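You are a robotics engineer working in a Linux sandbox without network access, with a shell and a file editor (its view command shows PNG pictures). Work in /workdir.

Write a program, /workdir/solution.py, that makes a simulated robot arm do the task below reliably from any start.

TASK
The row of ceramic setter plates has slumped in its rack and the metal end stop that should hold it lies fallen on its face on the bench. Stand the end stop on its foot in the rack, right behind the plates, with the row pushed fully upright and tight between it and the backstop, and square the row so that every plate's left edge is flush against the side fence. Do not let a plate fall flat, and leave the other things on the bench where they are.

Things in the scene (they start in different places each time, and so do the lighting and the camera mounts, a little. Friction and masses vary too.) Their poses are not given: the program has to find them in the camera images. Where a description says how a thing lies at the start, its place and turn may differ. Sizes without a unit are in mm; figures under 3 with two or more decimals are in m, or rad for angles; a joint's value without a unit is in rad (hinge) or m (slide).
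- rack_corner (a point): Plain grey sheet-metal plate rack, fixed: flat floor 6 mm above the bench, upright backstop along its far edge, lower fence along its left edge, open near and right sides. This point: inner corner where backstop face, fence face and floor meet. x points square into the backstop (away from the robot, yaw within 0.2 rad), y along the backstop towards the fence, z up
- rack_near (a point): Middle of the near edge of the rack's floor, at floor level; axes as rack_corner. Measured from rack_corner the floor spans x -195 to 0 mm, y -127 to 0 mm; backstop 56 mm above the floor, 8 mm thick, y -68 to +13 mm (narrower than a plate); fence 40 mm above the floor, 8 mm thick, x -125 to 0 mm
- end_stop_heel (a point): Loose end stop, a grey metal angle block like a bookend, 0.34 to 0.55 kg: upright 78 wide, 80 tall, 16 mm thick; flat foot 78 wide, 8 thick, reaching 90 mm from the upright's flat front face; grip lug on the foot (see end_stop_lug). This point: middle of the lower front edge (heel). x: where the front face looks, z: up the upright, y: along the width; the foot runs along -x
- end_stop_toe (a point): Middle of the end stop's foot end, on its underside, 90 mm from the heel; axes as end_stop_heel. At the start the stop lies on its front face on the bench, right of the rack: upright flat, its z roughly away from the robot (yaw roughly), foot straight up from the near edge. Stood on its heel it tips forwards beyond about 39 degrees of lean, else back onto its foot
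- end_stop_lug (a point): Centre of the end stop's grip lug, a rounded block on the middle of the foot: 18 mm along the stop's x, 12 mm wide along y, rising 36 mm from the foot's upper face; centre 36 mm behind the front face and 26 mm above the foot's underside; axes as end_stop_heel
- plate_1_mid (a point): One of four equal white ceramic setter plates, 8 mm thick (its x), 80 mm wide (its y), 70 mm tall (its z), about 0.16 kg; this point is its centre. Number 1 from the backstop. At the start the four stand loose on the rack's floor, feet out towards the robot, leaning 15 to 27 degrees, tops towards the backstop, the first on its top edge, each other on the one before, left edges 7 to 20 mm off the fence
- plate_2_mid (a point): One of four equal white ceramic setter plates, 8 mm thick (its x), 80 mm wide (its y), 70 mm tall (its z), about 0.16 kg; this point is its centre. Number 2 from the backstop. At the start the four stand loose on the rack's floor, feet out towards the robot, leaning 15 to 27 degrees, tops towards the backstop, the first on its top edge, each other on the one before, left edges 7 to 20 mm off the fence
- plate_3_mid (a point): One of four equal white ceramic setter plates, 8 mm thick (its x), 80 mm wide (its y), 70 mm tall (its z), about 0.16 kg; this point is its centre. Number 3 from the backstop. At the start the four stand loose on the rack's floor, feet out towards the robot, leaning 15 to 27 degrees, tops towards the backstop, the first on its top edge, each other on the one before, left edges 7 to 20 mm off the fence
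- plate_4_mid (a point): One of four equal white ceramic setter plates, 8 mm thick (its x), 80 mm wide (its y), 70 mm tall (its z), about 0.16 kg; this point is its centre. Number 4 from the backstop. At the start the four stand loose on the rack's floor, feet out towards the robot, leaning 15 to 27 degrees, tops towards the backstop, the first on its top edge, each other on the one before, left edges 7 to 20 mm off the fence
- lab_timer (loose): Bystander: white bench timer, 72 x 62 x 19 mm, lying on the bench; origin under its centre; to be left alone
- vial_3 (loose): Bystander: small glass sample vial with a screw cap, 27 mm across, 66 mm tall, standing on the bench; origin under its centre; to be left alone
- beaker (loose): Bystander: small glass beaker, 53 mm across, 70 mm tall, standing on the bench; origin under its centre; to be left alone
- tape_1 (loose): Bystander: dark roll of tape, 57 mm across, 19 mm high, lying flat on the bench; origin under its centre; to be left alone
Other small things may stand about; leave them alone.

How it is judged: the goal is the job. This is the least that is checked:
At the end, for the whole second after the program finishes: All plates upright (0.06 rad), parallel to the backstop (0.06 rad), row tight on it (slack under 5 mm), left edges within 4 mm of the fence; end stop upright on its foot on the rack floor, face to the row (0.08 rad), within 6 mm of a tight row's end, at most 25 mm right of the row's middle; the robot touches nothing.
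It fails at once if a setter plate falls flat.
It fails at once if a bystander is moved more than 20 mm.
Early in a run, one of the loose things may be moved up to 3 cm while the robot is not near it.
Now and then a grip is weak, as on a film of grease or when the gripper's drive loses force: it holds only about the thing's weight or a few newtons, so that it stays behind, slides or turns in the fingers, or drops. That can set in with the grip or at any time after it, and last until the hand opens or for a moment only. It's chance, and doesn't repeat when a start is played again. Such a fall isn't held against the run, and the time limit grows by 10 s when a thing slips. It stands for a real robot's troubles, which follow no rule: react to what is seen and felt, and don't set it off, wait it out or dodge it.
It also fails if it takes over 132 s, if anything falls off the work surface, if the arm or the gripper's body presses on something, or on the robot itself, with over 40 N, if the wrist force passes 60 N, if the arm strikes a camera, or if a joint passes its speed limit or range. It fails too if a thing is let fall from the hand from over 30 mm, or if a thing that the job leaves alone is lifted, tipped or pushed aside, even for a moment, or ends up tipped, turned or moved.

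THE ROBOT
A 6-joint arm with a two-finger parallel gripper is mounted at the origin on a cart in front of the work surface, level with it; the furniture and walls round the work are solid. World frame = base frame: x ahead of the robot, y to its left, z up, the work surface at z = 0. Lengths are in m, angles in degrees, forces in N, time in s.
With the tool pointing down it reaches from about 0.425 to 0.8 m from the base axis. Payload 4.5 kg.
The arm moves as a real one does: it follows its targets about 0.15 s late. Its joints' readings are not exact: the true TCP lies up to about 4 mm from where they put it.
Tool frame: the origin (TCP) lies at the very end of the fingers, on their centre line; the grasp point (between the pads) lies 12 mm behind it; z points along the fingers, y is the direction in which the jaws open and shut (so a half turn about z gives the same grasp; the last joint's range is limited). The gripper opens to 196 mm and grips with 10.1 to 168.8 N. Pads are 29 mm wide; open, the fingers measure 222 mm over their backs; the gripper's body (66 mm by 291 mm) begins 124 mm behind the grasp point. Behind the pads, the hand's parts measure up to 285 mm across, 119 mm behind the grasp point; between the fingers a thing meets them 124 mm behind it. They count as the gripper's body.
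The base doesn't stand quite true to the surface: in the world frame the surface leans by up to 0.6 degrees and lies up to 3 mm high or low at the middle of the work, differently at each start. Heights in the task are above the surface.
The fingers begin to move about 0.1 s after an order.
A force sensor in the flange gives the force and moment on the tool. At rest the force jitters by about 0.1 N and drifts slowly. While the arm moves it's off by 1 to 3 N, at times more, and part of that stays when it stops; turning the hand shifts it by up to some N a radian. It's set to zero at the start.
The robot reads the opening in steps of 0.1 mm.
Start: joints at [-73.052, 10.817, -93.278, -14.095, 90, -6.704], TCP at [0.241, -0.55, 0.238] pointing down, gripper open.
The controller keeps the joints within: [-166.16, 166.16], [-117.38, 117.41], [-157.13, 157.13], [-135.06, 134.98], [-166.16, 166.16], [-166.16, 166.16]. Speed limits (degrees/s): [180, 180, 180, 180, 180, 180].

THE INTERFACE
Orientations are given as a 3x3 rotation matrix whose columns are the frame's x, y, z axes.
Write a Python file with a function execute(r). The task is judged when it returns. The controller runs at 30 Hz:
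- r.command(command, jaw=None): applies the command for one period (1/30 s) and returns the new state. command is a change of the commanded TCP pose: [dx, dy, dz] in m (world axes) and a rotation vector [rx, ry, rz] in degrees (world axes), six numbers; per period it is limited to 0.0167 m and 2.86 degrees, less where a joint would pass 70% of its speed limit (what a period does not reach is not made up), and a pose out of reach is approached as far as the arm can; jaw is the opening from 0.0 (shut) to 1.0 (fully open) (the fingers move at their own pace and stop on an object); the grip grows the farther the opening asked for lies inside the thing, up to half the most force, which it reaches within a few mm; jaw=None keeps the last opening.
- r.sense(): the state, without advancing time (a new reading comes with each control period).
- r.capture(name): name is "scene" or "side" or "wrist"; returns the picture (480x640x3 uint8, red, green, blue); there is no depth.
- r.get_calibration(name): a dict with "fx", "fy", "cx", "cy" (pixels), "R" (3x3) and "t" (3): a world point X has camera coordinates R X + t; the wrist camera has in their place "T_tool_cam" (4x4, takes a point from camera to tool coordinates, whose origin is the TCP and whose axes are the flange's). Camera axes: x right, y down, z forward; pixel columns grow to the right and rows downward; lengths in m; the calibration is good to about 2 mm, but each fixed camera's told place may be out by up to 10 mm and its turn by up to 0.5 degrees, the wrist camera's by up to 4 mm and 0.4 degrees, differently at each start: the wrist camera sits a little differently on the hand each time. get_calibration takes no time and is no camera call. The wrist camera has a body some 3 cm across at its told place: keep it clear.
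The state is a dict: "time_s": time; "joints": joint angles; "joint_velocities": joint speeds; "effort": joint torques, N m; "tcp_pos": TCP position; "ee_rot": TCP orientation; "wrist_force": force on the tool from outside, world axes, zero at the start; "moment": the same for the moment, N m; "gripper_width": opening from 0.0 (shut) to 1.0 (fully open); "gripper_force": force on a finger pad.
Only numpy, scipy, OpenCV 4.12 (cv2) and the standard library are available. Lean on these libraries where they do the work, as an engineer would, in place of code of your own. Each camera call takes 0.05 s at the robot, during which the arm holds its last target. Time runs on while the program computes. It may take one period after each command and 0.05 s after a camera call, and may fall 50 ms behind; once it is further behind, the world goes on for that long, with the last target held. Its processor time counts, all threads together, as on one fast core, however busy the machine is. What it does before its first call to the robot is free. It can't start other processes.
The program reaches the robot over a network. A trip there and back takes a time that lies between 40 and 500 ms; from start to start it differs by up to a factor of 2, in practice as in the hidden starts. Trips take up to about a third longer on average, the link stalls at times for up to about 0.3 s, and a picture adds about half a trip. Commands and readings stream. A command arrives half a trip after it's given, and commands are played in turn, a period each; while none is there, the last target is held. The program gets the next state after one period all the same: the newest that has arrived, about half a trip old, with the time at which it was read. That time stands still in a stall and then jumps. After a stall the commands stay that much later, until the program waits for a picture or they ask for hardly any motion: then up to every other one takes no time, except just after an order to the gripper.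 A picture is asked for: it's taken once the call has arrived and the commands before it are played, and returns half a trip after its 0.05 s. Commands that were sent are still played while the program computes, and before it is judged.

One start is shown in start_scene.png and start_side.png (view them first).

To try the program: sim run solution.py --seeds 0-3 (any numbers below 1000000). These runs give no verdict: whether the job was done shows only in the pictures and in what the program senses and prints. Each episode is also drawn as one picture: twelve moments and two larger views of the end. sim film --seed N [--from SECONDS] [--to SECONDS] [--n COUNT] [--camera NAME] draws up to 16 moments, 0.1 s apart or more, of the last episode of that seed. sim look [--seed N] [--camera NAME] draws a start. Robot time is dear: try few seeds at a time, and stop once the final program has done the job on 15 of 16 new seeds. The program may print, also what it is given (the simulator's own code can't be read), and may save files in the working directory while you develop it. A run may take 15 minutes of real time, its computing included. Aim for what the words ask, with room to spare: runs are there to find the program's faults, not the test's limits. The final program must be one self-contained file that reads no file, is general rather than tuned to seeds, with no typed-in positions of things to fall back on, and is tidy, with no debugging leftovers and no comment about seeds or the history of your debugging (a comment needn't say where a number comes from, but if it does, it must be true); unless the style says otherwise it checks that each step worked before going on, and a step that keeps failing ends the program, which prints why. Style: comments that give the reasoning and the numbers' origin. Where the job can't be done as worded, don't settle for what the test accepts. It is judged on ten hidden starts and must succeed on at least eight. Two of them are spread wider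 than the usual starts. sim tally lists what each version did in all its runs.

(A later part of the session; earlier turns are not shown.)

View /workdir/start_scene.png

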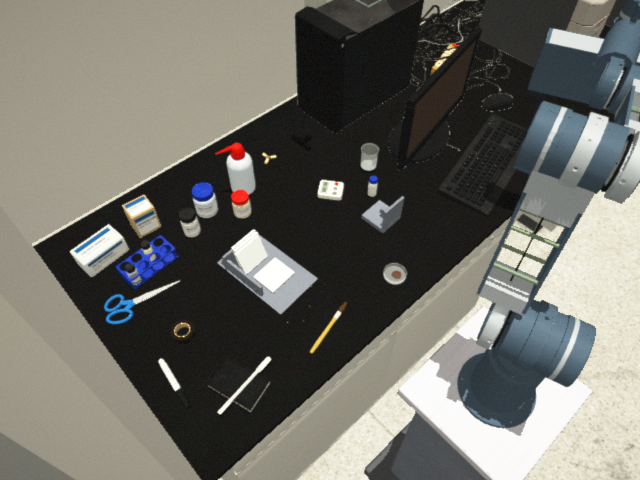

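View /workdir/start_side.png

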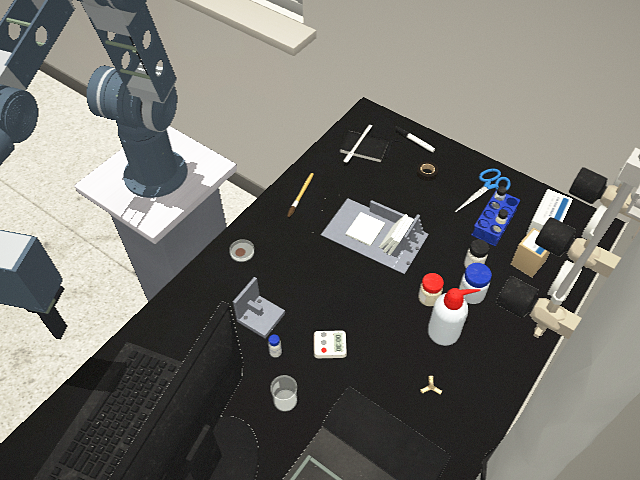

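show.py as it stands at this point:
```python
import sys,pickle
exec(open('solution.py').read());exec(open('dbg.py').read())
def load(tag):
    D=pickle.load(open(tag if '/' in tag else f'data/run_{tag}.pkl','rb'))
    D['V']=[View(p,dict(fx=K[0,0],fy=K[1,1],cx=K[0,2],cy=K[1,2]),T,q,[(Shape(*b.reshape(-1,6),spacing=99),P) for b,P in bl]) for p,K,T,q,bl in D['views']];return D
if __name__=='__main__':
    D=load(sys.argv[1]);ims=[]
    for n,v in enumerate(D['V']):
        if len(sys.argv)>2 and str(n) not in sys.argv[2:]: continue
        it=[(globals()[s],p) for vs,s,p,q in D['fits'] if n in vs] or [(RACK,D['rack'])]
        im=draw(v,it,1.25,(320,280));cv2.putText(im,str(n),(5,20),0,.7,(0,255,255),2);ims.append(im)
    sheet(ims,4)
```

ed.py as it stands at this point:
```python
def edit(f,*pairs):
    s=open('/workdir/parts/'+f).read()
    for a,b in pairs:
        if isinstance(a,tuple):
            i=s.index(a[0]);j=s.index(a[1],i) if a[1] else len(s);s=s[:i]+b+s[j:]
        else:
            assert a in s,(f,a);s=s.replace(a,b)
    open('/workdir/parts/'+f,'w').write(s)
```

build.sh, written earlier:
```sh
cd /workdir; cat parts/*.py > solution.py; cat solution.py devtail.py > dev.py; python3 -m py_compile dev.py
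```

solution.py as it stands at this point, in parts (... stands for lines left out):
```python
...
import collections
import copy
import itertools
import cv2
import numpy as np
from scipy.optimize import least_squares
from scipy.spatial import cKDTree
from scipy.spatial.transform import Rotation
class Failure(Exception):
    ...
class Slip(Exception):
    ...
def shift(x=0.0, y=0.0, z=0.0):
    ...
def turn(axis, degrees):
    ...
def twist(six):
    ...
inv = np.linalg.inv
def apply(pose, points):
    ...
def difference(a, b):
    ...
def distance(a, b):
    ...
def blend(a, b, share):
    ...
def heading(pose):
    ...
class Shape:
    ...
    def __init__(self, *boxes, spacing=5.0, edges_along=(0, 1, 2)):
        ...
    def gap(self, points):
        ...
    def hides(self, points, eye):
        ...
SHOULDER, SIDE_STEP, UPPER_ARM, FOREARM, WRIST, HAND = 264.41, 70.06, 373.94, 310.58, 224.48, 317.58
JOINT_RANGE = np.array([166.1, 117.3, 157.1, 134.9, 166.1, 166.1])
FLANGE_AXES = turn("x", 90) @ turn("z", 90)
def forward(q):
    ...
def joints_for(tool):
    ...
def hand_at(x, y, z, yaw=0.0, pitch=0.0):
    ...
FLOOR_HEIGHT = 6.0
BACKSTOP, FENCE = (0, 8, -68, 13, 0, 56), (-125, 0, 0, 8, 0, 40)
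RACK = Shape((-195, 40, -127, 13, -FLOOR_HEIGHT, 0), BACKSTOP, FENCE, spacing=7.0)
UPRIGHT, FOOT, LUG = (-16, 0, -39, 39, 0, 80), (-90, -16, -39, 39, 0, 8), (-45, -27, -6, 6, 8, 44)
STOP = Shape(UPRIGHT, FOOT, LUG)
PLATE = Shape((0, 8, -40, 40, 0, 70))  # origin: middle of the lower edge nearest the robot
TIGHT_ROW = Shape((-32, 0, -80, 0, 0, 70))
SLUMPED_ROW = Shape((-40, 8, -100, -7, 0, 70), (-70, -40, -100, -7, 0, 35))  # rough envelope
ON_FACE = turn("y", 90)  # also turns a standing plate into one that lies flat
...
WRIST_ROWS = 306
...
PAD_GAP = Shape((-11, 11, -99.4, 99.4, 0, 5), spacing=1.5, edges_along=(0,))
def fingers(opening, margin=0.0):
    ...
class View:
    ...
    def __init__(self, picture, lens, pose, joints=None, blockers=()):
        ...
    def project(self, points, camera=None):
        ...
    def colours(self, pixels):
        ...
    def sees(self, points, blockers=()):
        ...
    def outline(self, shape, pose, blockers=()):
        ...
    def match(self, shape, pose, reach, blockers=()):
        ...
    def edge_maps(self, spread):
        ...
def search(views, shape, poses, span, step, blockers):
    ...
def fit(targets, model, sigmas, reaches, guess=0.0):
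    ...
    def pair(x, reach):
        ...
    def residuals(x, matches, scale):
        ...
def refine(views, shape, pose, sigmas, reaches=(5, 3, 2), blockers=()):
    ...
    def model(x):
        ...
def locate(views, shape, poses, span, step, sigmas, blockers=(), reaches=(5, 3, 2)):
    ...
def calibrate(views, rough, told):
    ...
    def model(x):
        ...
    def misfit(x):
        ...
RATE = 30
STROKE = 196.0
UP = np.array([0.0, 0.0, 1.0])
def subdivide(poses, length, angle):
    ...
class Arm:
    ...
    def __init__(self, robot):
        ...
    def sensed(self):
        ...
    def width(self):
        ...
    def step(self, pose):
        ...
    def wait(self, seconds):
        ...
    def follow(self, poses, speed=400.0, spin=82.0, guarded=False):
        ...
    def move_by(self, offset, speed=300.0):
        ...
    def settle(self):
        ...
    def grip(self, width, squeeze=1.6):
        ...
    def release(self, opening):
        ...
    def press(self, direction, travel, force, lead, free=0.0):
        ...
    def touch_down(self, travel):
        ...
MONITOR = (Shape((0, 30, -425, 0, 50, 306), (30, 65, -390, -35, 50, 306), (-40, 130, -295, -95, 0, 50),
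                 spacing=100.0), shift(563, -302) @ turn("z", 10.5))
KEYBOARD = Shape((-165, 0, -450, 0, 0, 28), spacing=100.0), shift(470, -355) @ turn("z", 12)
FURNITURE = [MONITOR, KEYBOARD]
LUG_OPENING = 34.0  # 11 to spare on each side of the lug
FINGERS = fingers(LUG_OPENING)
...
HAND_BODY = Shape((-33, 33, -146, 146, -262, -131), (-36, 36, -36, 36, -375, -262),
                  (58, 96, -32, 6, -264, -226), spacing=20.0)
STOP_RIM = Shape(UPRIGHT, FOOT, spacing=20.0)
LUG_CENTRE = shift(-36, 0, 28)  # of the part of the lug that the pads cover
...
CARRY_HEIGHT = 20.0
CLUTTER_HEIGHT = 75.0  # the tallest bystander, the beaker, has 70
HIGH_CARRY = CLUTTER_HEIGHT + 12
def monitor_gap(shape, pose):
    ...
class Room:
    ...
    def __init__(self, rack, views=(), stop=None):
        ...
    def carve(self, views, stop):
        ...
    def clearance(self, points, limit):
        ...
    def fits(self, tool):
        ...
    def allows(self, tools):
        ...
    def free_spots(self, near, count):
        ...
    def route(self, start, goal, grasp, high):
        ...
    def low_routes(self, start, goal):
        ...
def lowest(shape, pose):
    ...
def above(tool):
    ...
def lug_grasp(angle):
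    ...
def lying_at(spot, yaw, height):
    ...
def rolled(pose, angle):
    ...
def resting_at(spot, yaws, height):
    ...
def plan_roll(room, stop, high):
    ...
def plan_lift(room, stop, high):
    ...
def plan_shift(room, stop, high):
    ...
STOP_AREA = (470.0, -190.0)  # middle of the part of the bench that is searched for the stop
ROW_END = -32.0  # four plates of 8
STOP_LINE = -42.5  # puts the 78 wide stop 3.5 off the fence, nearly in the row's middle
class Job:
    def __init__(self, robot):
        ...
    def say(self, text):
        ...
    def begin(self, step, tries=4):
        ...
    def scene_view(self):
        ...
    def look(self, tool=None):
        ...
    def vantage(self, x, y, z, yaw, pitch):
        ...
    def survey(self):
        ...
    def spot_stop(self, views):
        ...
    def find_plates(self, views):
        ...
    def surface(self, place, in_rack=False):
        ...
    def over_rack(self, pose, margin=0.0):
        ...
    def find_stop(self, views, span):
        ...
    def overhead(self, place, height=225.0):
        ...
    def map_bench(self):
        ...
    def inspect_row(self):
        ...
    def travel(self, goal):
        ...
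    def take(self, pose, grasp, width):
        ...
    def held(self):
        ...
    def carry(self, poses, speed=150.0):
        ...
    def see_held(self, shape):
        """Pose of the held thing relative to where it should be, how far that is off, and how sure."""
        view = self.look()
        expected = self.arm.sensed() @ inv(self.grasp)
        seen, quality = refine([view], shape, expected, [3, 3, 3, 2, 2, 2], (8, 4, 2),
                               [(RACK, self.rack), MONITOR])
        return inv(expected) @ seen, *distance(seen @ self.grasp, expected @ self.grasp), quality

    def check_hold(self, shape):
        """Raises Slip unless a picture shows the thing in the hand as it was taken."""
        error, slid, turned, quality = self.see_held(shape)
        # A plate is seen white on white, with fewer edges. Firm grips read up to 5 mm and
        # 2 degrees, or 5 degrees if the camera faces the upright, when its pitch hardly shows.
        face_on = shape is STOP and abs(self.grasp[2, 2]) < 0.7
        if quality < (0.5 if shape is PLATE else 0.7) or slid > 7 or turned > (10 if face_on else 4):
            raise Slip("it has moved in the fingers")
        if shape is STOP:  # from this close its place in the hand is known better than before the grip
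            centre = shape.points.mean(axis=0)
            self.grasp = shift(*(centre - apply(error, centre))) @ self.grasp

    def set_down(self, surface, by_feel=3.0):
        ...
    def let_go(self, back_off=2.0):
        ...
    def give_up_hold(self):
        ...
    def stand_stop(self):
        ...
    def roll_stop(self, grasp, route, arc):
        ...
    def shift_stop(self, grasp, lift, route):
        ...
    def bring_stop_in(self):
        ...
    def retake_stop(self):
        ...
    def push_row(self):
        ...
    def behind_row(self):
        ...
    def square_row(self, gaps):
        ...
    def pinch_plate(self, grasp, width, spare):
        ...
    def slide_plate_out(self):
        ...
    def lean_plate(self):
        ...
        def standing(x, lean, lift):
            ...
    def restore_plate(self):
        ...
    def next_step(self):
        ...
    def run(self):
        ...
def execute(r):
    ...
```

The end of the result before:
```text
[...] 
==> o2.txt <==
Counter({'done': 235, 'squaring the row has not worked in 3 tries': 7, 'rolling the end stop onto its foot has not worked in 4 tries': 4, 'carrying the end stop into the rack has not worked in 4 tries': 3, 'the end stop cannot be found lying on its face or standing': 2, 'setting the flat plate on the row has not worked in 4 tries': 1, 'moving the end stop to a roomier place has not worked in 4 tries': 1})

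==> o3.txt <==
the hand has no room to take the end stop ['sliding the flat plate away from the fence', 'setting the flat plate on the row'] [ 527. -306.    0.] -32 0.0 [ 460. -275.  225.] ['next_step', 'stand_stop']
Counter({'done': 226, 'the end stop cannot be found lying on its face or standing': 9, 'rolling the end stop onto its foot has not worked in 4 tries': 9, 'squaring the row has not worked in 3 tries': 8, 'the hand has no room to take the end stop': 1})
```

```bash
cd /workdir && ls data pics | head -60 | tr '\n' ' '; grep -l "look" t*.py; cat > t25.py <<'EOF'
from show import *
rack=shift(660,120,6);room=Room(rack)
for yaw in (-30,-15,0,15,30):
    print('yaw',yaw)
    for y in (-270,-285,-300,-315,-330):
        row=''
        for x in range(490,561,10):
            st=shift(x,y)@turn('z',yaw)@ON_FACE;P=apply(st,STOP.points)
            if min(sh.gap(apply(inv(T),P)).min() for sh,T in FURNITURE)<=0: row+=' #';continue
            row+=' R' if plan_roll(room,st,False) else ' S' if plan_shift(room,st,False) else ' l' if plan_lift(room,st,False) is None else ' g'
        print('  ',y,row)
EOF
python t25.py
```

```text
data: clutter.pkl fixed7.pkl hit1.p hit2.p hit3.p hit4.p probe_51939.pkl run_605_265.pkl run_612_9.pkl run_613_0.pkl run_632_180.pkl run_634_72.pkl run_639_61.pkl run_652_200.pkl run_660_137.pkl run_660_246.pkl run_662_181.pkl run_663_69.pkl run_664_94.pkl run_683_171.pkl run_695_139.pkl run_703_150.pkl run_705_126.pkl run_708_127.pkl run_708_96.pkl starts.pkl touch.pkl  pics: film_10_10.png film_11_23.png film_14_12.png film_14_49.png film_14_65.png film_15_65.png film_19_1000.png film_19_1001.png film_19_1002.png film_19_1003.png film_22_1000.png film_22_1002.png film_22_1003.png film_26_2000.png film_26_2001.png film_26_2002.png film_26_2003.png film_30_2004.png film_30_2005.png film_30_2006.png film_30_2007.png film_33_2004.png film_33_2005.png film_33_2007.png film_36_2004.png film_36_2005.png film_36_2007.png film_3_7.png film_40_3000.png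 film_40_3001.png t3.py
yaw -30
   -270  S S S S S S S S
   -285  S S S S S S S S
   -300  S S S S g g g #
   -315  S S S g g g # #
   -330  # # # # # # # #
yaw -15
   -270  S S S S S S S S
   -285  S S S S S S S #
   -300  S S S S S S g #
   -315  S S S S g g g #
   -330  S S S g g g # #
yaw 0
   -270  R S S S S S S #
   -285  S S S S S S S #
   -300  S S S S S S S #
   -315  S S S S g g g #
   -330  S S S S g g g #
yaw 15
   -270  S S S S S S # #
   -285  S S S S S S # #
   -300  S S S S S S S #
   -315  S S g g g g g #
   -330  S S g g g g g #
yaw 30
   -270  S S S S R S # #
   -285  S S S S S # # #
   -300  S S S S S S # #
   -315  S S S S S S # #
   -330  S S S S S g # #
```

```bash
cd /workdir && python - <<'EOF'
from show import *
S=pickle.load(open('data/starts.pkl','rb'))
print(type(S),len(S));
e=S[0] if isinstance(S,list) else next(iter(S.values()))
print([getattr(a,'shape',a) for a in e])
it=S if isinstance(S,list) else S.values()
A=[]
for e in it:
    P=[a for a in e if getattr(a,'shape',0)==(4,4)]
    A.append([*P[1][:2,3],heading(P[1])])
A=np.array(A);print(A[np.argsort(-A[:,0])][:22].round());print(A.min(0),A.max(0))
EOF
```

```text
<class 'tuple'> 3
Traceback (most recent call last):
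  File "<stdin>", line 4, in <module>
AttributeError: 'tuple' object has no attribute 'values'
```

```bash
cd /workdir && grep -n "starts.pkl" *.py | cut -c1-220; python - <<'EOF'
from show import *
S=pickle.load(open('data/starts.pkl','rb'))
for s in S: print(type(s),len(s),np.shape(s[0]) if not isinstance(s,dict) else '')
try:
    A=np.array([six(p)[[0,1,3]] if np.shape(p)==(4,4) else p for p in S[1]]);print(A[np.argsort(-A[:,0])][:22].round());print(A.min(0),A.max(0))
except Exception as e: print(e)
EOF
```

```text
t11.py:3:out,pose,c=pickle.load(open('data/starts.pkl','rb'))
t3.py:20:pickle.dump((out,sc.pose,D['cal']['scene']),open('data/starts.pkl','wb'))
t5.py:3:out,pose,c=pickle.load(open('data/starts.pkl','rb'))
t6.py:3:out,pose,c=pickle.load(open('data/starts.pkl','rb'));C=collections.Counter();cl=pickle.load(open('data/clutter.pkl','rb'))
t7.py:3:out,pose,c=pickle.load(open('data/starts.pkl','rb'))
Traceback (most recent call last):
AttributeError: 'tuple' object has no attribute 'shape'

During handling of the above exception, another exception occurred:

Traceback (most recent call last):
  File "<stdin>", line 3, in <module>
ValueError: setting an array element with a sequence. The requested array has an inhomogeneous shape after 1 dimensions. The detected shape was (3,) + inhomogeneous part.
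```

```bash
cd /workdir && cat t3.py | cut -c1-240; python - <<'EOF'
from show import *
out=pickle.load(open('data/starts.pkl','rb'))[0]
A=[]
for e in out:
    P=[a for a in e if np.shape(a)==(4,4)]
    A.append([*P[1][:2,3],heading(P[1])])
A=np.array(A);print(len(A));print(A[np.argsort(-A[:,0])][:20].round());print(A.min(0),A.max(0))
EOF
grep -n "face_on\|face_down\]" solution.py
```

```text
for f in ('parts/1_geom.py','parts/2_vision.py','dbg.py'): exec(open(f).read())
import pickle,time
D=pickle.load(open('data/probe_51939.pkl','rb'))
def fixed(n,im):
    c=D['cal'][n];T=shift(*1000*c['t']);T[:3,:3]=c['R'];return View(im,c,inv(T))
sc,si=fixed('scene',D['pics'][0][1]),fixed('side',D['pics'][1][1])
rack=shift(659.5,137.7,7.5)@turn('z',-6.4)
for v in sc,si:
    p0=v.pose.copy();x,q=fit([v],RACK,lambda x:(rack,[shift(*x)@p0]),[8,8,8],(9,5,3,2,2),[(SLUMPED_ROW,rack)]);print(x,q)
sift=cv2.SIFT_create();ref=D['pics'][0][1];k0,d0=sift.detectAndCompute(ref,None)
out=[];acc=[]
for s in range(72):
    im=cv2.imread(f'looks/scene_{s}.png')[...,::-1].copy();k,d=sift.detectAndCompute(im,None)
    m=[a for a,b in cv2.BFMatcher().knnMatch(d,d0,k=2) if a.distance<.75*b.distance and k[a.queryIdx].pt[0]<430 and k[a.queryIdx].pt[1]>140]
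    H,_=cv2.findHomography(np.float32([k[a.queryIdx].pt for a in m]),np.float32([k0[a.trainIdx].pt for a in m]),cv2.RANSAC,1.5)
    w=cv2.warpPerspective(im,H,(640,480),flags=cv2.INTER_CUBIC);acc.append(w);v=View(w,D['cal']['scene'],sc.pose)
    r,q=locate([v],RACK,[shift(650,130,6)@turn('z',y) for y in range(-18,19,3)],(130,200),5,[10,10,2,.3,.3,3],reaches=(3,2))
    P=[shift(420,-200,0)@turn('z',y)@ON_FACE for y in range(-72,73,6)]
    st,q2=locate([v],STOP,P,(150,180),4,[10,10,2,.3,.3,5],reaches=(3,2));print(s,six(r)[[0,1,3]],round(q,2),six(st)[[0,1,3]],round(q2,2));out.append((r,st,w))
pickle.dump((out,sc.pose,D['cal']['scene']),open('data/starts.pkl','wb'))
g=lambda im:(255*(im/255)**.5).astype(np.uint8)
a=g(np.mean(acc,0))[0:240,340:580];b=g(sc.picture)[0:240,340:580];c=g(si.picture)[240:480,60:300]
cv2.imwrite('z.png',cv2.resize(np.hstack([a,b,c]),None,fx=2.5,fy=2.5,interpolation=cv2.INTER_CUBIC)[...,::-1])
pickle.dump((sc.pose,si.pose),open('data/fixed7.pkl','wb'))
72
[[ 569. -160.   53.]
 [ 562. -101.   -7.]
 [ 540. -169.   -4.]
 [ 533. -223.  -19.]
 [ 533. -207.    2.]
 [ 530. -224.   24.]
 [ 523. -238.    4.]
 [ 516. -180.    8.]
 [ 513. -161.   20.]
 [ 512. -225.   49.]
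 [ 510. -139.  -29.]
 [ 510. -162.  -13.]
 [ 502. -295.  -18.]
 [ 500. -159.   15.]
 [ 498. -163.   24.]
 [ 492. -173.   13.]
 [ 491. -247.  -27.]
 [ 480. -191.   12.]
 [ 480. -132.  -17.]
 [ 480. -204.   32.]]
[ 340.01 -294.51  -58.66] [ 569.   -101.03   53.41]
963:        face_on = shape is STOP and abs(self.grasp[2, 2]) < 0.7
964:        if quality < (0.5 if shape is PLATE else 0.7) or slid > 7 or turned > (10 if face_on else 4):
1021:                self.carry(arc[::-1] + ([face_down] if self.room.fits(above(face_down @ grasp)) else []))
```

```bash
cd /workdir && awk 'length>116' solution.py; md5sum solution.py; sim run solution.py --seeds 4000-4003 2>&1 | tail -70
```

```text
a6f5f8daec4012c099bbe6345995e710  solution.py
seed 4000: ran (83.49 s, 2.43 s of it while the program computed)
  peaks (forces smoothed over 0.04 s; joint_speed as a share of its limit): {'wrist_N': 27.99, 'joint_speed': 0.53}
  printed:
    [ 13.1 s] moving the end stop to a roomier place
    [ 26.9 s] rolling the end stop onto its foot
    [ 41.6 s] carrying the end stop into the rack
    [ 47.7 s] trying again: it has moved in the fingers
    [ 53.7 s] carrying the end stop into the rack
    [ 64.2 s] pushing the row tight
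    [ 72.7 s] slack 0.9 mm, stop askew 0.7 degrees, gaps to the fence [15.8 14.   9.2 13.5] mm
    [ 72.7 s] squaring the row
    [ 81.9 s] slack 0.7 mm, stop askew 0.5 degrees, gaps to the fence [-0.2 -0.2 -0.2 -0.2] mm
    [ 81.9 s] done: the row is upright, tight and against the fence
seed 4001: ran (67.33 s, 2.0 s of it while the program computed)
  peaks (forces smoothed over 0.04 s; joint_speed as a share of its limit): {'wrist_N': 20.43, 'joint_speed': 0.54}
  printed:
    [ 14.1 s] rolling the end stop onto its foot
    [ 31.8 s] carrying the end stop into the rack
    [ 46.4 s] pushing the row tight
    [ 55.8 s] slack -0.6 mm, stop askew 0.6 degrees, gaps to the fence [12.5 14.5 18.8 20. ] mm
    [ 55.8 s] squaring the row
    [ 65.7 s] slack -0.6 mm, stop askew 0.5 degrees, gaps to the fence [0.  0.2 0.2 0.2] mm
    [ 65.7 s] done: the row is upright, tight and against the fence
seed 4002: ran (120.22 s, 3.02 s of it while the program computed)
  peaks (forces smoothed over 0.04 s; joint_speed as a share of its limit): {'wrist_N': 23.32, 'joint_speed': 0.54}
  printed:
    [ 14.8 s] rolling the end stop onto its foot
    [ 19.5 s] trying again: it has moved in the fingers
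    [ 30.8 s] rolling the end stop onto its foot
    [ 40.5 s] trying again: it has moved in the fingers
    [ 52.0 s] rolling the end stop onto its foot
    [ 69.7 s] carrying the end stop into the rack
    [ 76.6 s] trying again: it has moved in the fingers
    [ 85.7 s] carrying the end stop into the rack
    [ 98.3 s] pushing the row tight
    [108.9 s] slack -0.0 mm, stop askew 0.3 degrees, gaps to the fence [17.   8.  17.5 15.5] mm
    [108.9 s] squaring the row
    [118.6 s] slack -0.0 mm, stop askew 0.2 degrees, gaps to the fence [-0.2 -0.2 -0.2 -0.2] mm
    [118.6 s] done: the row is upright, tight and against the fence
seed 4003: ran (64.22 s, 1.9 s of it while the program computed)
  peaks (forces smoothed over 0.04 s; joint_speed as a share of its limit): {'wrist_N': 22.99, 'joint_speed': 0.54}
  printed:
    [ 12.7 s] rolling the end stop onto its foot
    [ 28.7 s] carrying the end stop into the rack
    [ 45.1 s] pushing the row tight
    [ 53.5 s] slack -0.5 mm, stop askew 0.7 degrees, gaps to the fence [13.8 17.  19.5 18. ] mm
    [ 53.5 s] squaring the row
    [ 62.6 s] slack -0.2 mm, stop askew 0.8 degrees, gaps to the fence [-0.2 -0.2  0.  -0.2] mm
    [ 62.6 s] done: the row is upright, tight and against the fence
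seed 4000 drawn, picture: /workdir/pics/film_53_4000.png
seed 4001 drawn, picture: /workdir/pics/film_53_4001.png
seed 4002 drawn, picture: /workdir/pics/film_53_4002.png
seed 4003 drawn, picture: /workdir/pics/film_53_4003.png
4 run
```

```bash
cd /workdir && P=""; for w in "4002 17.8 19.6" "4002 35.5 39" "4002 73 76.6" "4000 44.5 47.7"; do set -- $w; f=$(sim film --seed $1 --from $2 --to $3 --n 4 --camera wrist | sed 's/picture: //'); cp $f /tmp/p_$1_$2.png; P="$P /tmp/p_$1_$2.png"; done; python - $P <<'EOF'
import sys,cv2,numpy as np
I=[cv2.imread(f) for f in sys.argv[1:]];print([i.shape for i in I])
cv2.imwrite('z.png',np.vstack([np.hstack(I[:2]),np.hstack(I[2:])]) if I[0].shape[0]>400 else cv2.resize(np.vstack(I),None,fx=1.5,fy=1.5))
EOF
sim tally | tail -30
```

View /workdir/z.png

```text
[(900, 1200, 3), (900, 1200, 3), (900, 1200, 3), (900, 1200, 3)]
versions 1-5: 7 runs
version 6, dev.py: 2 runs, on seeds 4,7; peak wrist force 35 N, highest fall 0 mm, largest shift of a thing to be left alone 0 mm
version 7, inj1.py: 1 runs, on seeds 10; peak wrist force 31 N, highest fall 0 mm, largest shift of a thing to be left alone 0 mm
version 8, inj2.py: 1 runs, on seeds 23; peak wrist force 49 N, highest fall 8 mm, largest shift of a thing to be left alone 0 mm
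version 9, dev.py: 3 runs, on seeds 12,49,65; peak wrist force 53 N, highest fall 18 mm, largest shift of a thing to be left alone 0 mm
version 10, dev.py: 4 runs, on seeds 65,1000,1002-1003; peak wrist force 23 N, highest fall 0 mm, largest shift of a thing to be left alone 0 mm
version 11, solution.py: 4 runs, on seeds 1000-1003; peak wrist force 24 N, highest fall 0 mm, largest shift of a thing to be left alone 0 mm
version 12, solution.py: 8 runs, on seeds 2000-2007; peak wrist force 23 N, highest fall 0 mm, largest shift of a thing to be left alone 0 mm
version 13, devshort.py: 3 runs, on seeds 2004-2005,2007; peak wrist force 5 N, highest fall 0 mm, largest shift of a thing to be left alone 0 mm
version 14, dev.py: 3 runs, on seeds 2004-2005,2007; peak wrist force 28 N, highest fall 0 mm, largest shift of a thing to be left alone 0 mm
version 15, solution.py: 12 runs, on seeds 3000-3011; peak wrist force 25 N, highest fall 0 mm, largest shift of a thing to be left alone 0 mm
version 16, devshort.py: 1 runs, on seeds 3010; peak wrist force 22 N, highest fall 0 mm, largest shift of a thing to be left alone 0 mm
version 17, solution.py as it stands: 4 runs, on seeds 4000-4003; peak wrist force 28 N, highest fall 0 mm, largest shift of a thing to be left alone 0 mm
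```

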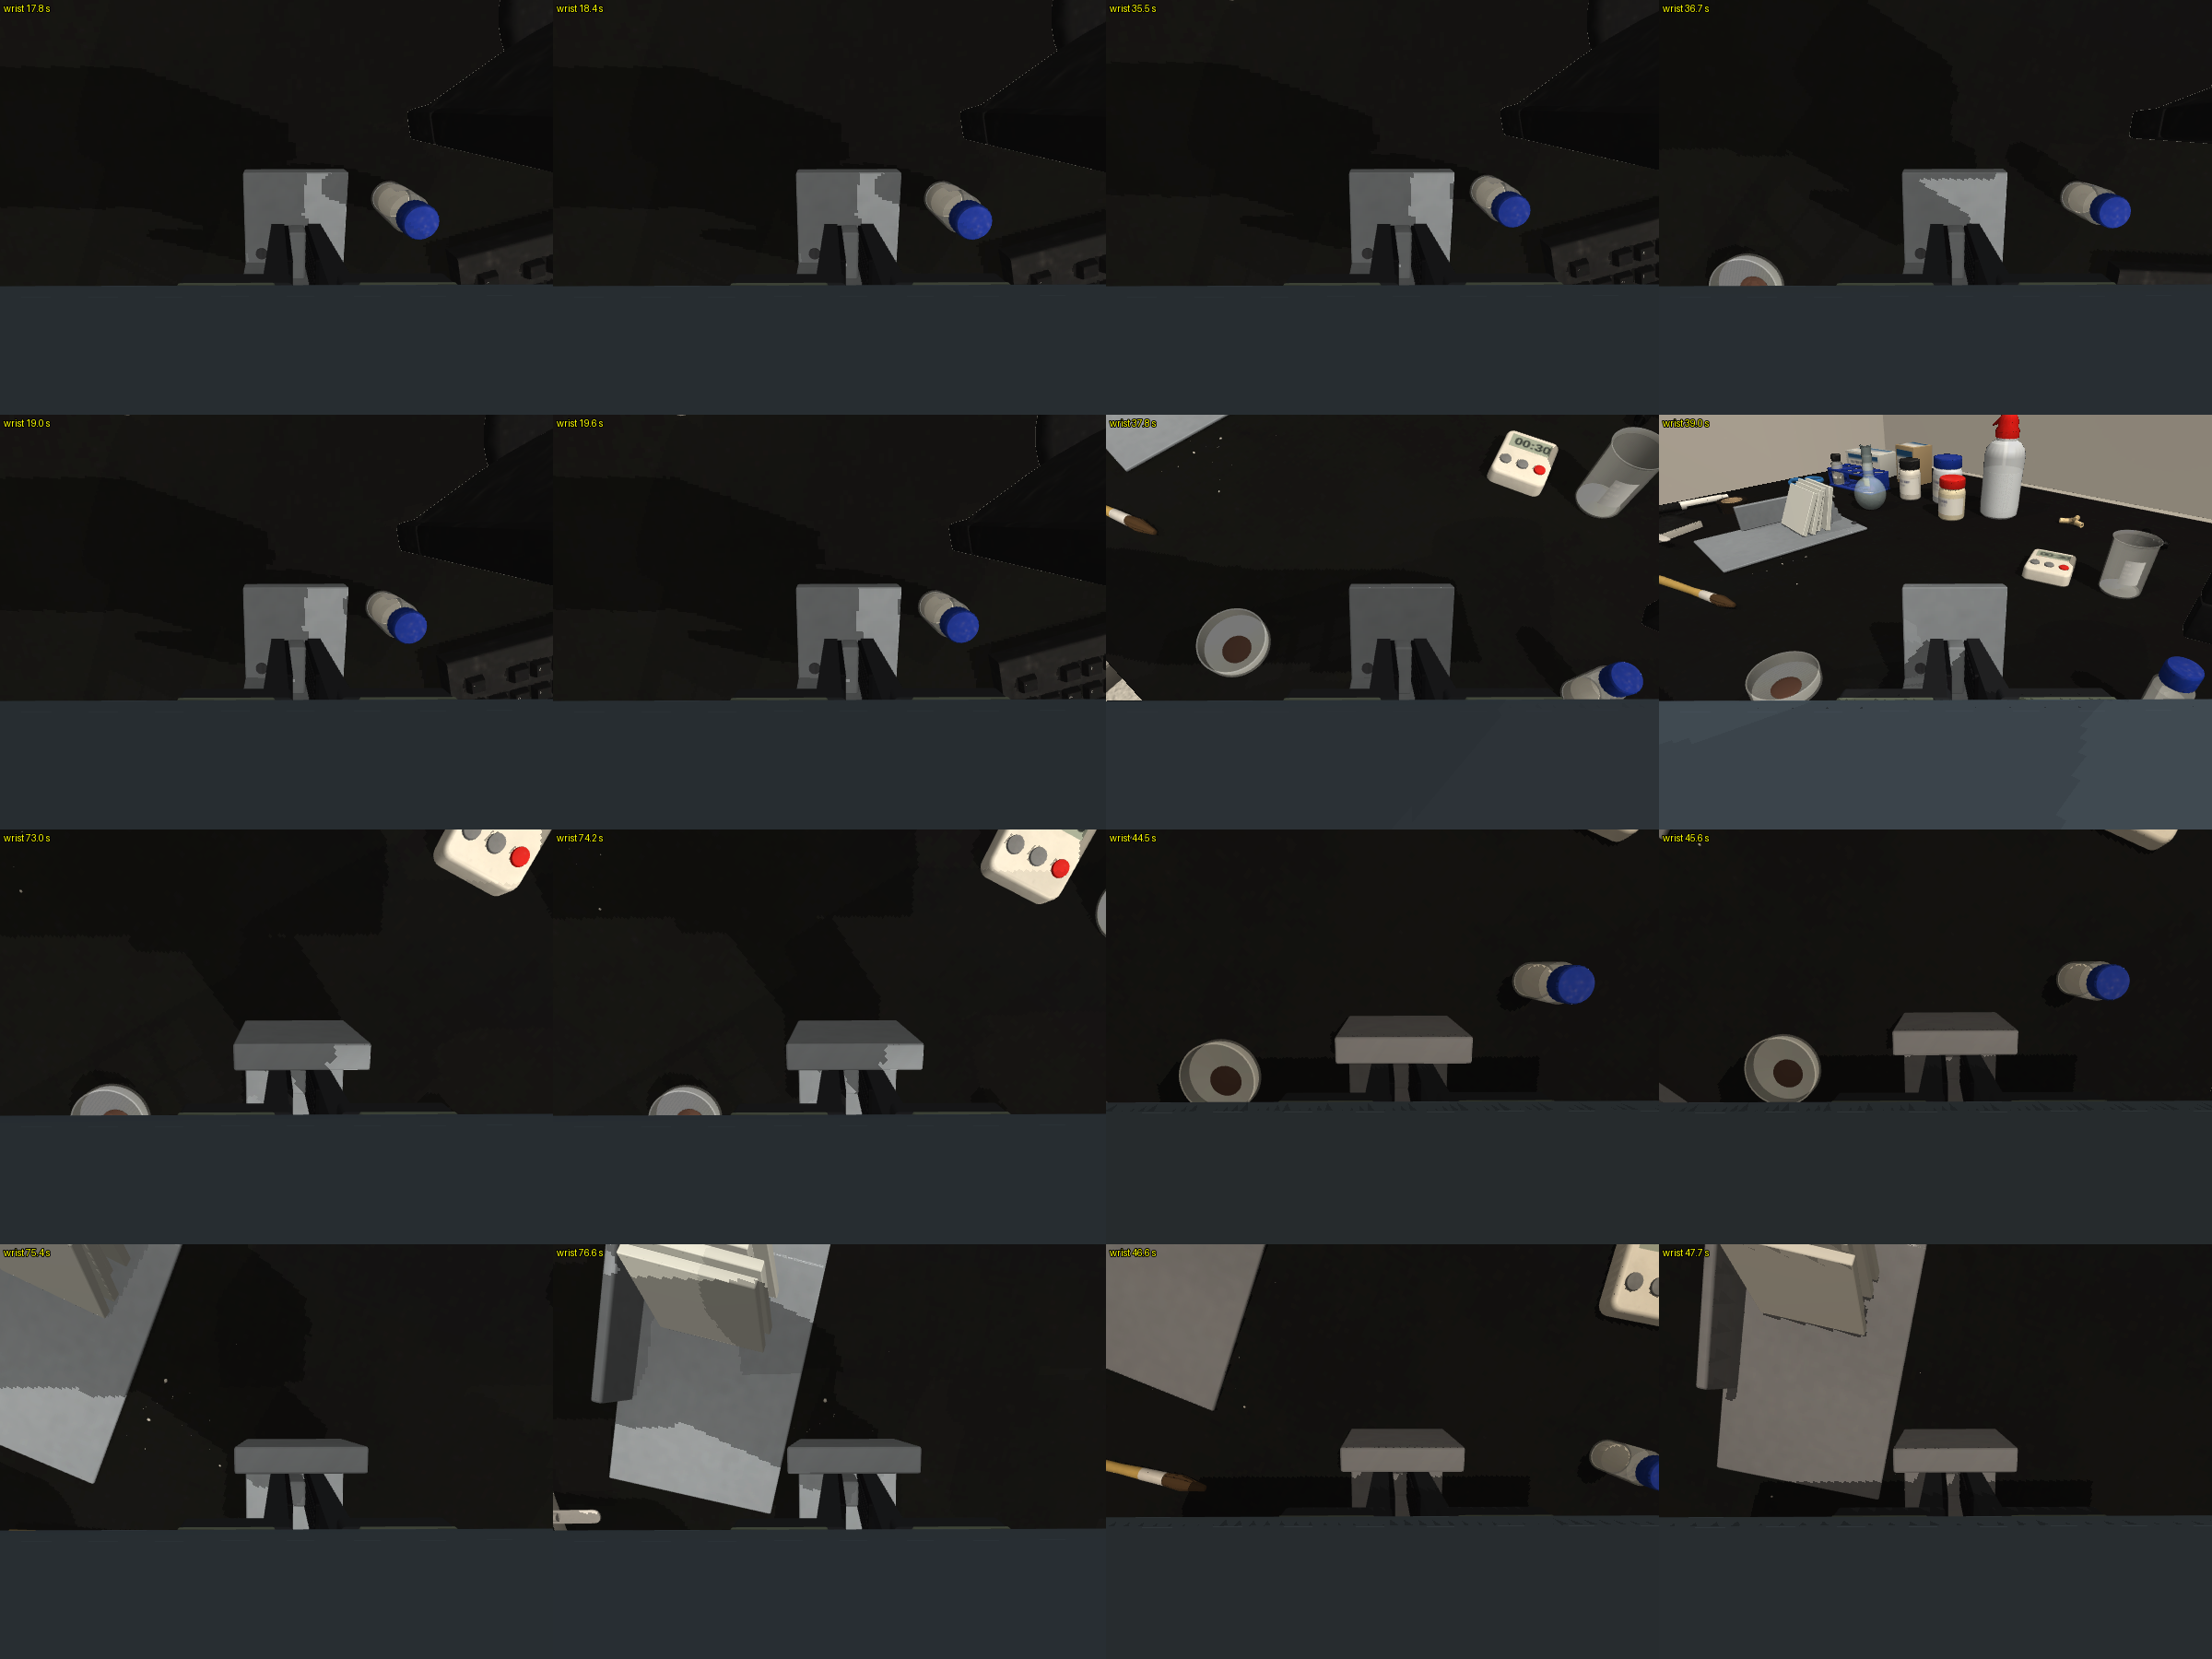

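```bash
cd /workdir && cp solution.py solution_v3.py; cp dev.py devshort.py && cat >> devshort.py <<'EOF'
def _ch(g,s,sh):
    try: g(s,sh)
    except Slip: print('ALARM')
_wrap(Job,'check_hold',_ch)
def _sh(g,s,sh):
    r=g(s,sh);print('      slid %.1f turned %.1f q %.2f'%r[1:]);_D.setdefault('held',[]).append((len(_D['views'])-1,s.arm.sensed()@inv(s.grasp)));return r
_wrap(Job,'see_held',_sh)
def _sd(g,s,*a): raise Failure('stop')
_wrap(Job,'set_down',_sd)
EOF
sim run devshort.py --seeds 4002 2>&1 | tail -30
```

```text
seed 4002: ran (24.74 s, 1.56 s of it while the program computed)
  peaks (forces smoothed over 0.04 s; joint_speed as a share of its limit): {'wrist_N': 6.06, 'joint_speed': 0.54}
  printed:
       0.0 locate [0] RACK [627.1 294.7   5.3  -5.4   0.1  -0. ] 0.9
       0.0 locate [0] STOP [ 457.9 -224.4   -0.5   -4.4   -0.    90. ] 0.88
       9.5 locate [1] RACK ('rel', array([-9.2, -1.8,  1.9, -0.4,  0.2,  0.2])) 0.96
       9.5 locate [2] RACK ('rel', array([-5.1, -6. ,  1.6, -0.5,  0. ,  0.2])) 0.94
       9.5 locate [3] RACK ('rel', array([-9.2, -2.1,  3.4, -0.4,  0. ,  0.2])) 0.98
       9.5 bundle [-4.02 -1.12  1.26 -0.05  0.42 -0.83 -3.33 -3.86  0.02  0.18  0.25  0.42] 0.95
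       9.5 locate [1, 2] PLATE ('rel', array([-192.9,  -85.1,    7.7,   -0.7,   -0.1,   90. ])) 0.48
       9.5 locate [1, 2] PLATE ('rel', array([-63. , -55.2,   3.1,   0.2,   0.3,  26.9])) 0.99
       14.8 locate [5] STOP [ 464.4 -238.8    0.9   -3.4    0.    90.4] 0.91
    [ 14.8 s] rolling the end stop onto its foot
       19.5 refine [6] STOP [-2.4  0.6  0.4 -0.2  0.   5.5] 0.7 grip 58 11.7 [-3.6  2.3 -4.2]
          slid 2.6 turned 5.5 q 0.70
    ALARM
       22.8 refine [7] STOP [-2.1  0.7 -0.4 -0.1  0.3  6.2] 0.97 grip 58 11.7 [-4.7  1.7 -4.1]
          slid 2.2 turned 6.2 q 0.97
    [ 22.8 s] giving up: stop
       press peaks [] tag 622_294
seed 4002 drawn, picture: /workdir/pics/film_54_4002.png
1 run
```

```bash
cd /workdir && cat > t26.py <<'EOF'
from show import *
D=load('622_294');ims=[]
for n,e in D['held']:
    v=D['V'][n];p=[p for vs,s,p,q in D['fits'] if vs==[n]][0]
    v.picture=255*(v.picture/255)**.7
    for T in (e,p): ims.append(draw(v,[(STOP,T)],5,(170,160),apply(e,[-16,0,35])))
    for sg in (2,1,.5,.1):
        r,q=refine([v],STOP,D['held'][0][1] if n==6 else forward(v.joints)@inv(forward(D['V'][6].joints))@D['held'][0][1],[3,3,3,sg,sg,sg],(8,4,2));print(n,sg,six(inv(e)@r),q)
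sheet(ims,2)
EOF
python t26.py
```

View /workdir/z.png

```text
6 2 [-2.36  0.6   0.44 -0.15  0.05  5.45] 0.6984126984126984
6 1 [ 1.12  0.7  -0.35  0.03  0.14  0.61] 0.9666666666666667
6 0.5 [ 1.38  0.66 -0.25 -0.02  0.1   0.25] 0.9666666666666667
6 0.1 [ 1.54  0.62 -0.18 -0.    0.01  0.01] 0.9672131147540983
7 2 [-2.11  0.7  -0.4  -0.13  0.32  6.16] 0.9682539682539683
7 1 [ 1.89  0.62 -0.56  0.1   0.12  0.53] 0.9666666666666667
7 0.5 [ 2.16  0.58 -0.48  0.03  0.08  0.25] 0.9666666666666667
7 0.1 [ 2.37  0.53 -0.41  0.    0.01  0.01] 0.9672131147540983
```

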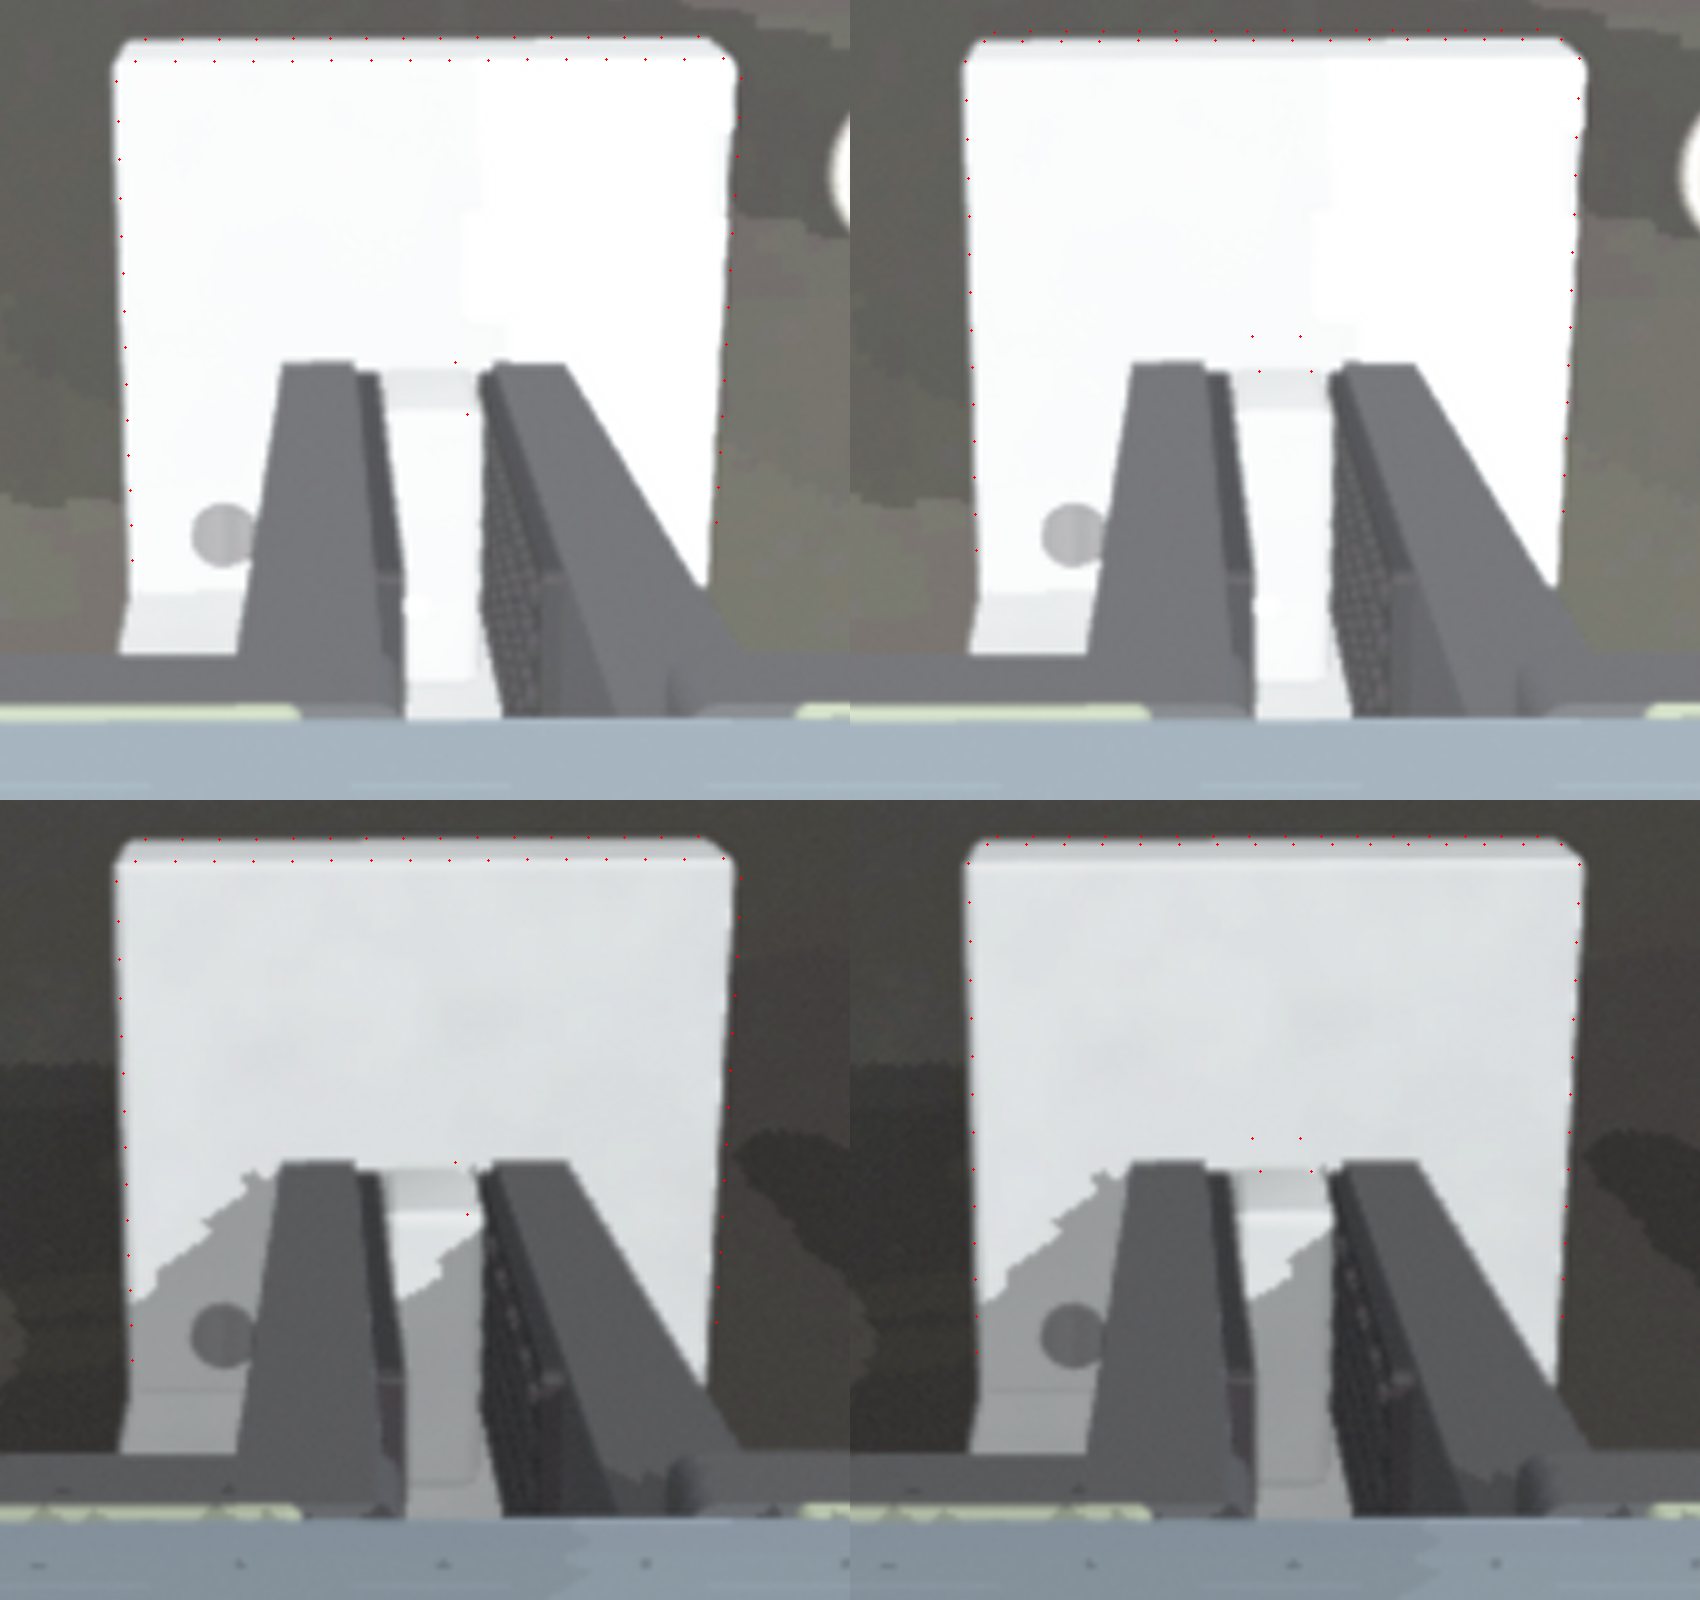

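```bash
cd /workdir && cat > t27.py <<'EOF'
from show import *
import glob,collections
cv2.setNumThreads(1)
rng=np.random.default_rng(0);rows=[]
REAL={('663_69',9),('663_69',12),('639_61',6)}
for f in sorted(glob.glob('data/run_*.pkl')):
    D=load(f);L=D['log'];Jn=np.array([s['joints'] for _,_,s in L]);tag=f[9:-4]
    for vs,s,p,q in D['fits']:
        v=D['V'][vs[0]]
        if s=='RACK' or v.joints is None or len(vs)>1 or (tag,vs[0]) in REAL: continue
        if L[np.abs(Jn-v.joints).max(1).argmin()][2]['gripper_force']<1: continue
        S=globals()[s];bl=[(RACK,D['rack']),MONITOR];H=forward(v.joints)
        if s=='STOP' and RACK.gap(apply(inv(D['rack'])@p,[[0,0,0]])*[1,1,0])[0]==0: continue
        if tag=='622_294' or (tag,vs[0]) in (('639_61',10),('705_126',9)):
            g=inv(p)@H;p=refine([v],S,p@shift(0,0,80)@turn('y',-5)@shift(0,0,-80),[3,3,3,.3,.3,.3],(4,2),bl)[0]
        g=inv(p)@H;kind='plate' if s=='PLATE' else 'face' if abs(g[2,2])<.7 else 'top'
        for case in ['firm']*14+['turn']*4+['slide']*4:
            d=twist(rng.uniform(-1,1,6)*[2,1,3.5,.4,1.3,.4])
            if case=='turn': d=d@shift(z=-12)@turn('y',rng.choice([-1,1])*rng.uniform(*((14,30) if kind=='face' else (6,20))))@shift(z=12)
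            if case=='slide': d=d@shift(z=-rng.uniform(11,18))
            e=H@d@inv(g);r=[]
            for sg,re in ((2,(8,4,2)),(.5,(4,2)),(.5,(5,3,2)),(1,(3,2,2))):
                seen,qq=refine([v],S,e,[3,3,3,sg,sg,sg],re,bl);r.append((*distance(seen@g,e@g),qq))
            rows.append((kind,case,tag,vs[0],r))
pickle.dump(rows,open('data/hold.p','wb'))
EOF
cat > t28.py <<'EOF'
import pickle,collections,numpy as np
rows=pickle.load(open('data/hold.p','rb'))
for name,pick in [('free',lambda r:r[0])]+[('mix%d'%k,lambda r,k=k:r[0] if r[0][2]>r[k][2]+.05 else r[k]) for k in (1,2,3)]:
  for qf in (.7,.6):
    C=collections.defaultdict(list)
    for kind,case,tag,n,r in rows:
        s,t,q=pick(r);C[kind,case].append(q<dict(plate=.5,face=qf,top=.7)[kind] or s>7 or t>(10 if kind=='face' else 4))
    print(name,qf,' '.join('%s/%s %d/%d'%(*k,sum(v),len(v)) for k,v in sorted(C.items())))
EOF
OMP_NUM_THREADS=1 python t27.py && python t28.py
```

```text
free 0.7 face/firm 7/574 face/slide 139/164 face/turn 141/164 plate/firm 0/28 plate/slide 1/8 plate/turn 7/8 top/firm 3/210 top/slide 58/60 top/turn 60/60
free 0.6 face/firm 1/574 face/slide 136/164 face/turn 114/164 plate/firm 0/28 plate/slide 1/8 plate/turn 7/8 top/firm 3/210 top/slide 58/60 top/turn 60/60
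mix1 0.7 face/firm 1/574 face/slide 141/164 face/turn 141/164 plate/firm 0/28 plate/slide 1/8 plate/turn 7/8 top/firm 3/210 top/slide 58/60 top/turn 60/60
mix1 0.6 face/firm 0/574 face/slide 138/164 face/turn 114/164 plate/firm 0/28 plate/slide 1/8 plate/turn 7/8 top/firm 3/210 top/slide 58/60 top/turn 60/60
mix2 0.7 face/firm 1/574 face/slide 146/164 face/turn 142/164 plate/firm 0/28 plate/slide 1/8 plate/turn 7/8 top/firm 3/210 top/slide 58/60 top/turn 60/60
mix2 0.6 face/firm 0/574 face/slide 143/164 face/turn 116/164 plate/firm 0/28 plate/slide 1/8 plate/turn 7/8 top/firm 3/210 top/slide 58/60 top/turn 60/60
mix3 0.7 face/firm 1/574 face/slide 139/164 face/turn 141/164 plate/firm 0/28 plate/slide 1/8 plate/turn 7/8 top/firm 3/210 top/slide 58/60 top/turn 60/60
mix3 0.6 face/firm 0/574 face/slide 136/164 face/turn 114/164 plate/firm 0/28 plate/slide 1/8 plate/turn 7/8 top/firm 3/210 top/slide 58/60 top/turn 60/60
```

```bash
cd /workdir && python - <<'EOF'
from ed import edit
edit('5_task.py',("""        seen, quality = refine([view], shape, expected, [3, 3, 3, 2, 2, 2], (8, 4, 2),
                               [(RACK, self.rack), MONITOR])
""","""        # A free fit can tilt the model until two near edges share one in the picture, so it
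        # is believed only if it does clearly better than a fit that may hardly turn.
        stiff, free = (refine([view], shape, expected, [3] * 3 + [spin] * 3, reaches, [(RACK, self.rack), MONITOR])
                       for spin, reaches in ((0.5, (5, 3, 2)), (2, (8, 4, 2))))
        seen, quality = free if free[1] > stiff[1] + 0.05 else stiff
"""),("or 5 degrees if the camera","or 6 degrees if the camera"))
EOF
sh build.sh; awk 'length>116' solution.py; md5sum solution.py; sim run solution.py --seeds 5000-5003 2>&1 | tail -70
```

```text
86ac37a7a357e08ab5a63962b2ca244c  solution.py
seed 5000: ran (91.02 s, 2.29 s of it while the program computed)
  peaks (forces smoothed over 0.04 s; joint_speed as a share of its limit): {'wrist_N': 21.73, 'joint_speed': 0.55}
  printed:
    [  8.3 s] sliding the flat plate away from the fence
    [ 20.7 s] setting the flat plate on the row
    [ 44.6 s] rolling the end stop onto its foot
    [ 60.9 s] carrying the end stop into the rack
    [ 73.3 s] pushing the row tight
    [ 80.3 s] slack -0.6 mm, stop askew 0.6 degrees, gaps to the fence [13.  10.5  6.2 23.2] mm
    [ 80.3 s] squaring the row
    [ 89.4 s] slack -0.6 mm, stop askew 0.5 degrees, gaps to the fence [0. 0. 0. 0.] mm
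    [ 89.4 s] done: the row is upright, tight and against the fence
seed 5001: ran (69.35 s, 1.92 s of it while the program computed)
  peaks (forces smoothed over 0.04 s; joint_speed as a share of its limit): {'wrist_N': 22.47, 'joint_speed': 0.54}
  printed:
    [ 14.5 s] rolling the end stop onto its foot
    [ 32.9 s] carrying the end stop into the rack
    [ 47.3 s] pushing the row tight
    [ 57.7 s] slack -1.0 mm, stop askew 0.3 degrees, gaps to the fence [12.2  9.2  8.8 19. ] mm
    [ 57.7 s] squaring the row
    [ 67.7 s] slack -1.0 mm, stop askew 0.2 degrees, gaps to the fence [0. 0. 0. 0.] mm
    [ 67.7 s] done: the row is upright, tight and against the fence
seed 5002: ran (57.61 s, 1.91 s of it while the program computed)
  peaks (forces smoothed over 0.04 s; joint_speed as a share of its limit): {'wrist_N': 24.86, 'joint_speed': 0.54}
  printed:
    [ 12.0 s] rolling the end stop onto its foot
    [ 27.6 s] carrying the end stop into the rack
    [ 39.3 s] pushing the row tight
    [ 47.7 s] slack -0.5 mm, stop askew 1.2 degrees, gaps to the fence [16.2  7.2 18.8 15.8] mm
    [ 47.7 s] squaring the row
    [ 56.0 s] slack -0.0 mm, stop askew 0.6 degrees, gaps to the fence [-0.2  0.   0.   0. ] mm
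    [ 56.0 s] done: the row is upright, tight and against the fence
seed 5003: ran (67.95 s, 1.88 s of it while the program computed)
  peaks (forces smoothed over 0.04 s; joint_speed as a share of its limit): {'wrist_N': 12.65, 'joint_speed': 0.55}
  printed:
    [ 13.3 s] rolling the end stop onto its foot
    [ 30.9 s] carrying the end stop into the rack
    [ 44.3 s] pushing the row tight
    [ 56.0 s] slack 1.0 mm, stop askew 0.4 degrees, gaps to the fence [11.5 12.  15.5 18.8] mm
    [ 56.0 s] squaring the row
    [ 66.3 s] slack 0.1 mm, stop askew 0.2 degrees, gaps to the fence [-0.2 -0.2 -0.2 -0.2] mm
    [ 66.3 s] done: the row is upright, tight and against the fence
seed 5000 drawn, picture: /workdir/pics/film_58_5000.png
seed 5001 drawn, picture: /workdir/pics/film_58_5001.png
seed 5002 drawn, picture: /workdir/pics/film_58_5002.png
seed 5003 drawn, picture: /workdir/pics/film_58_5003.png
4 run
```

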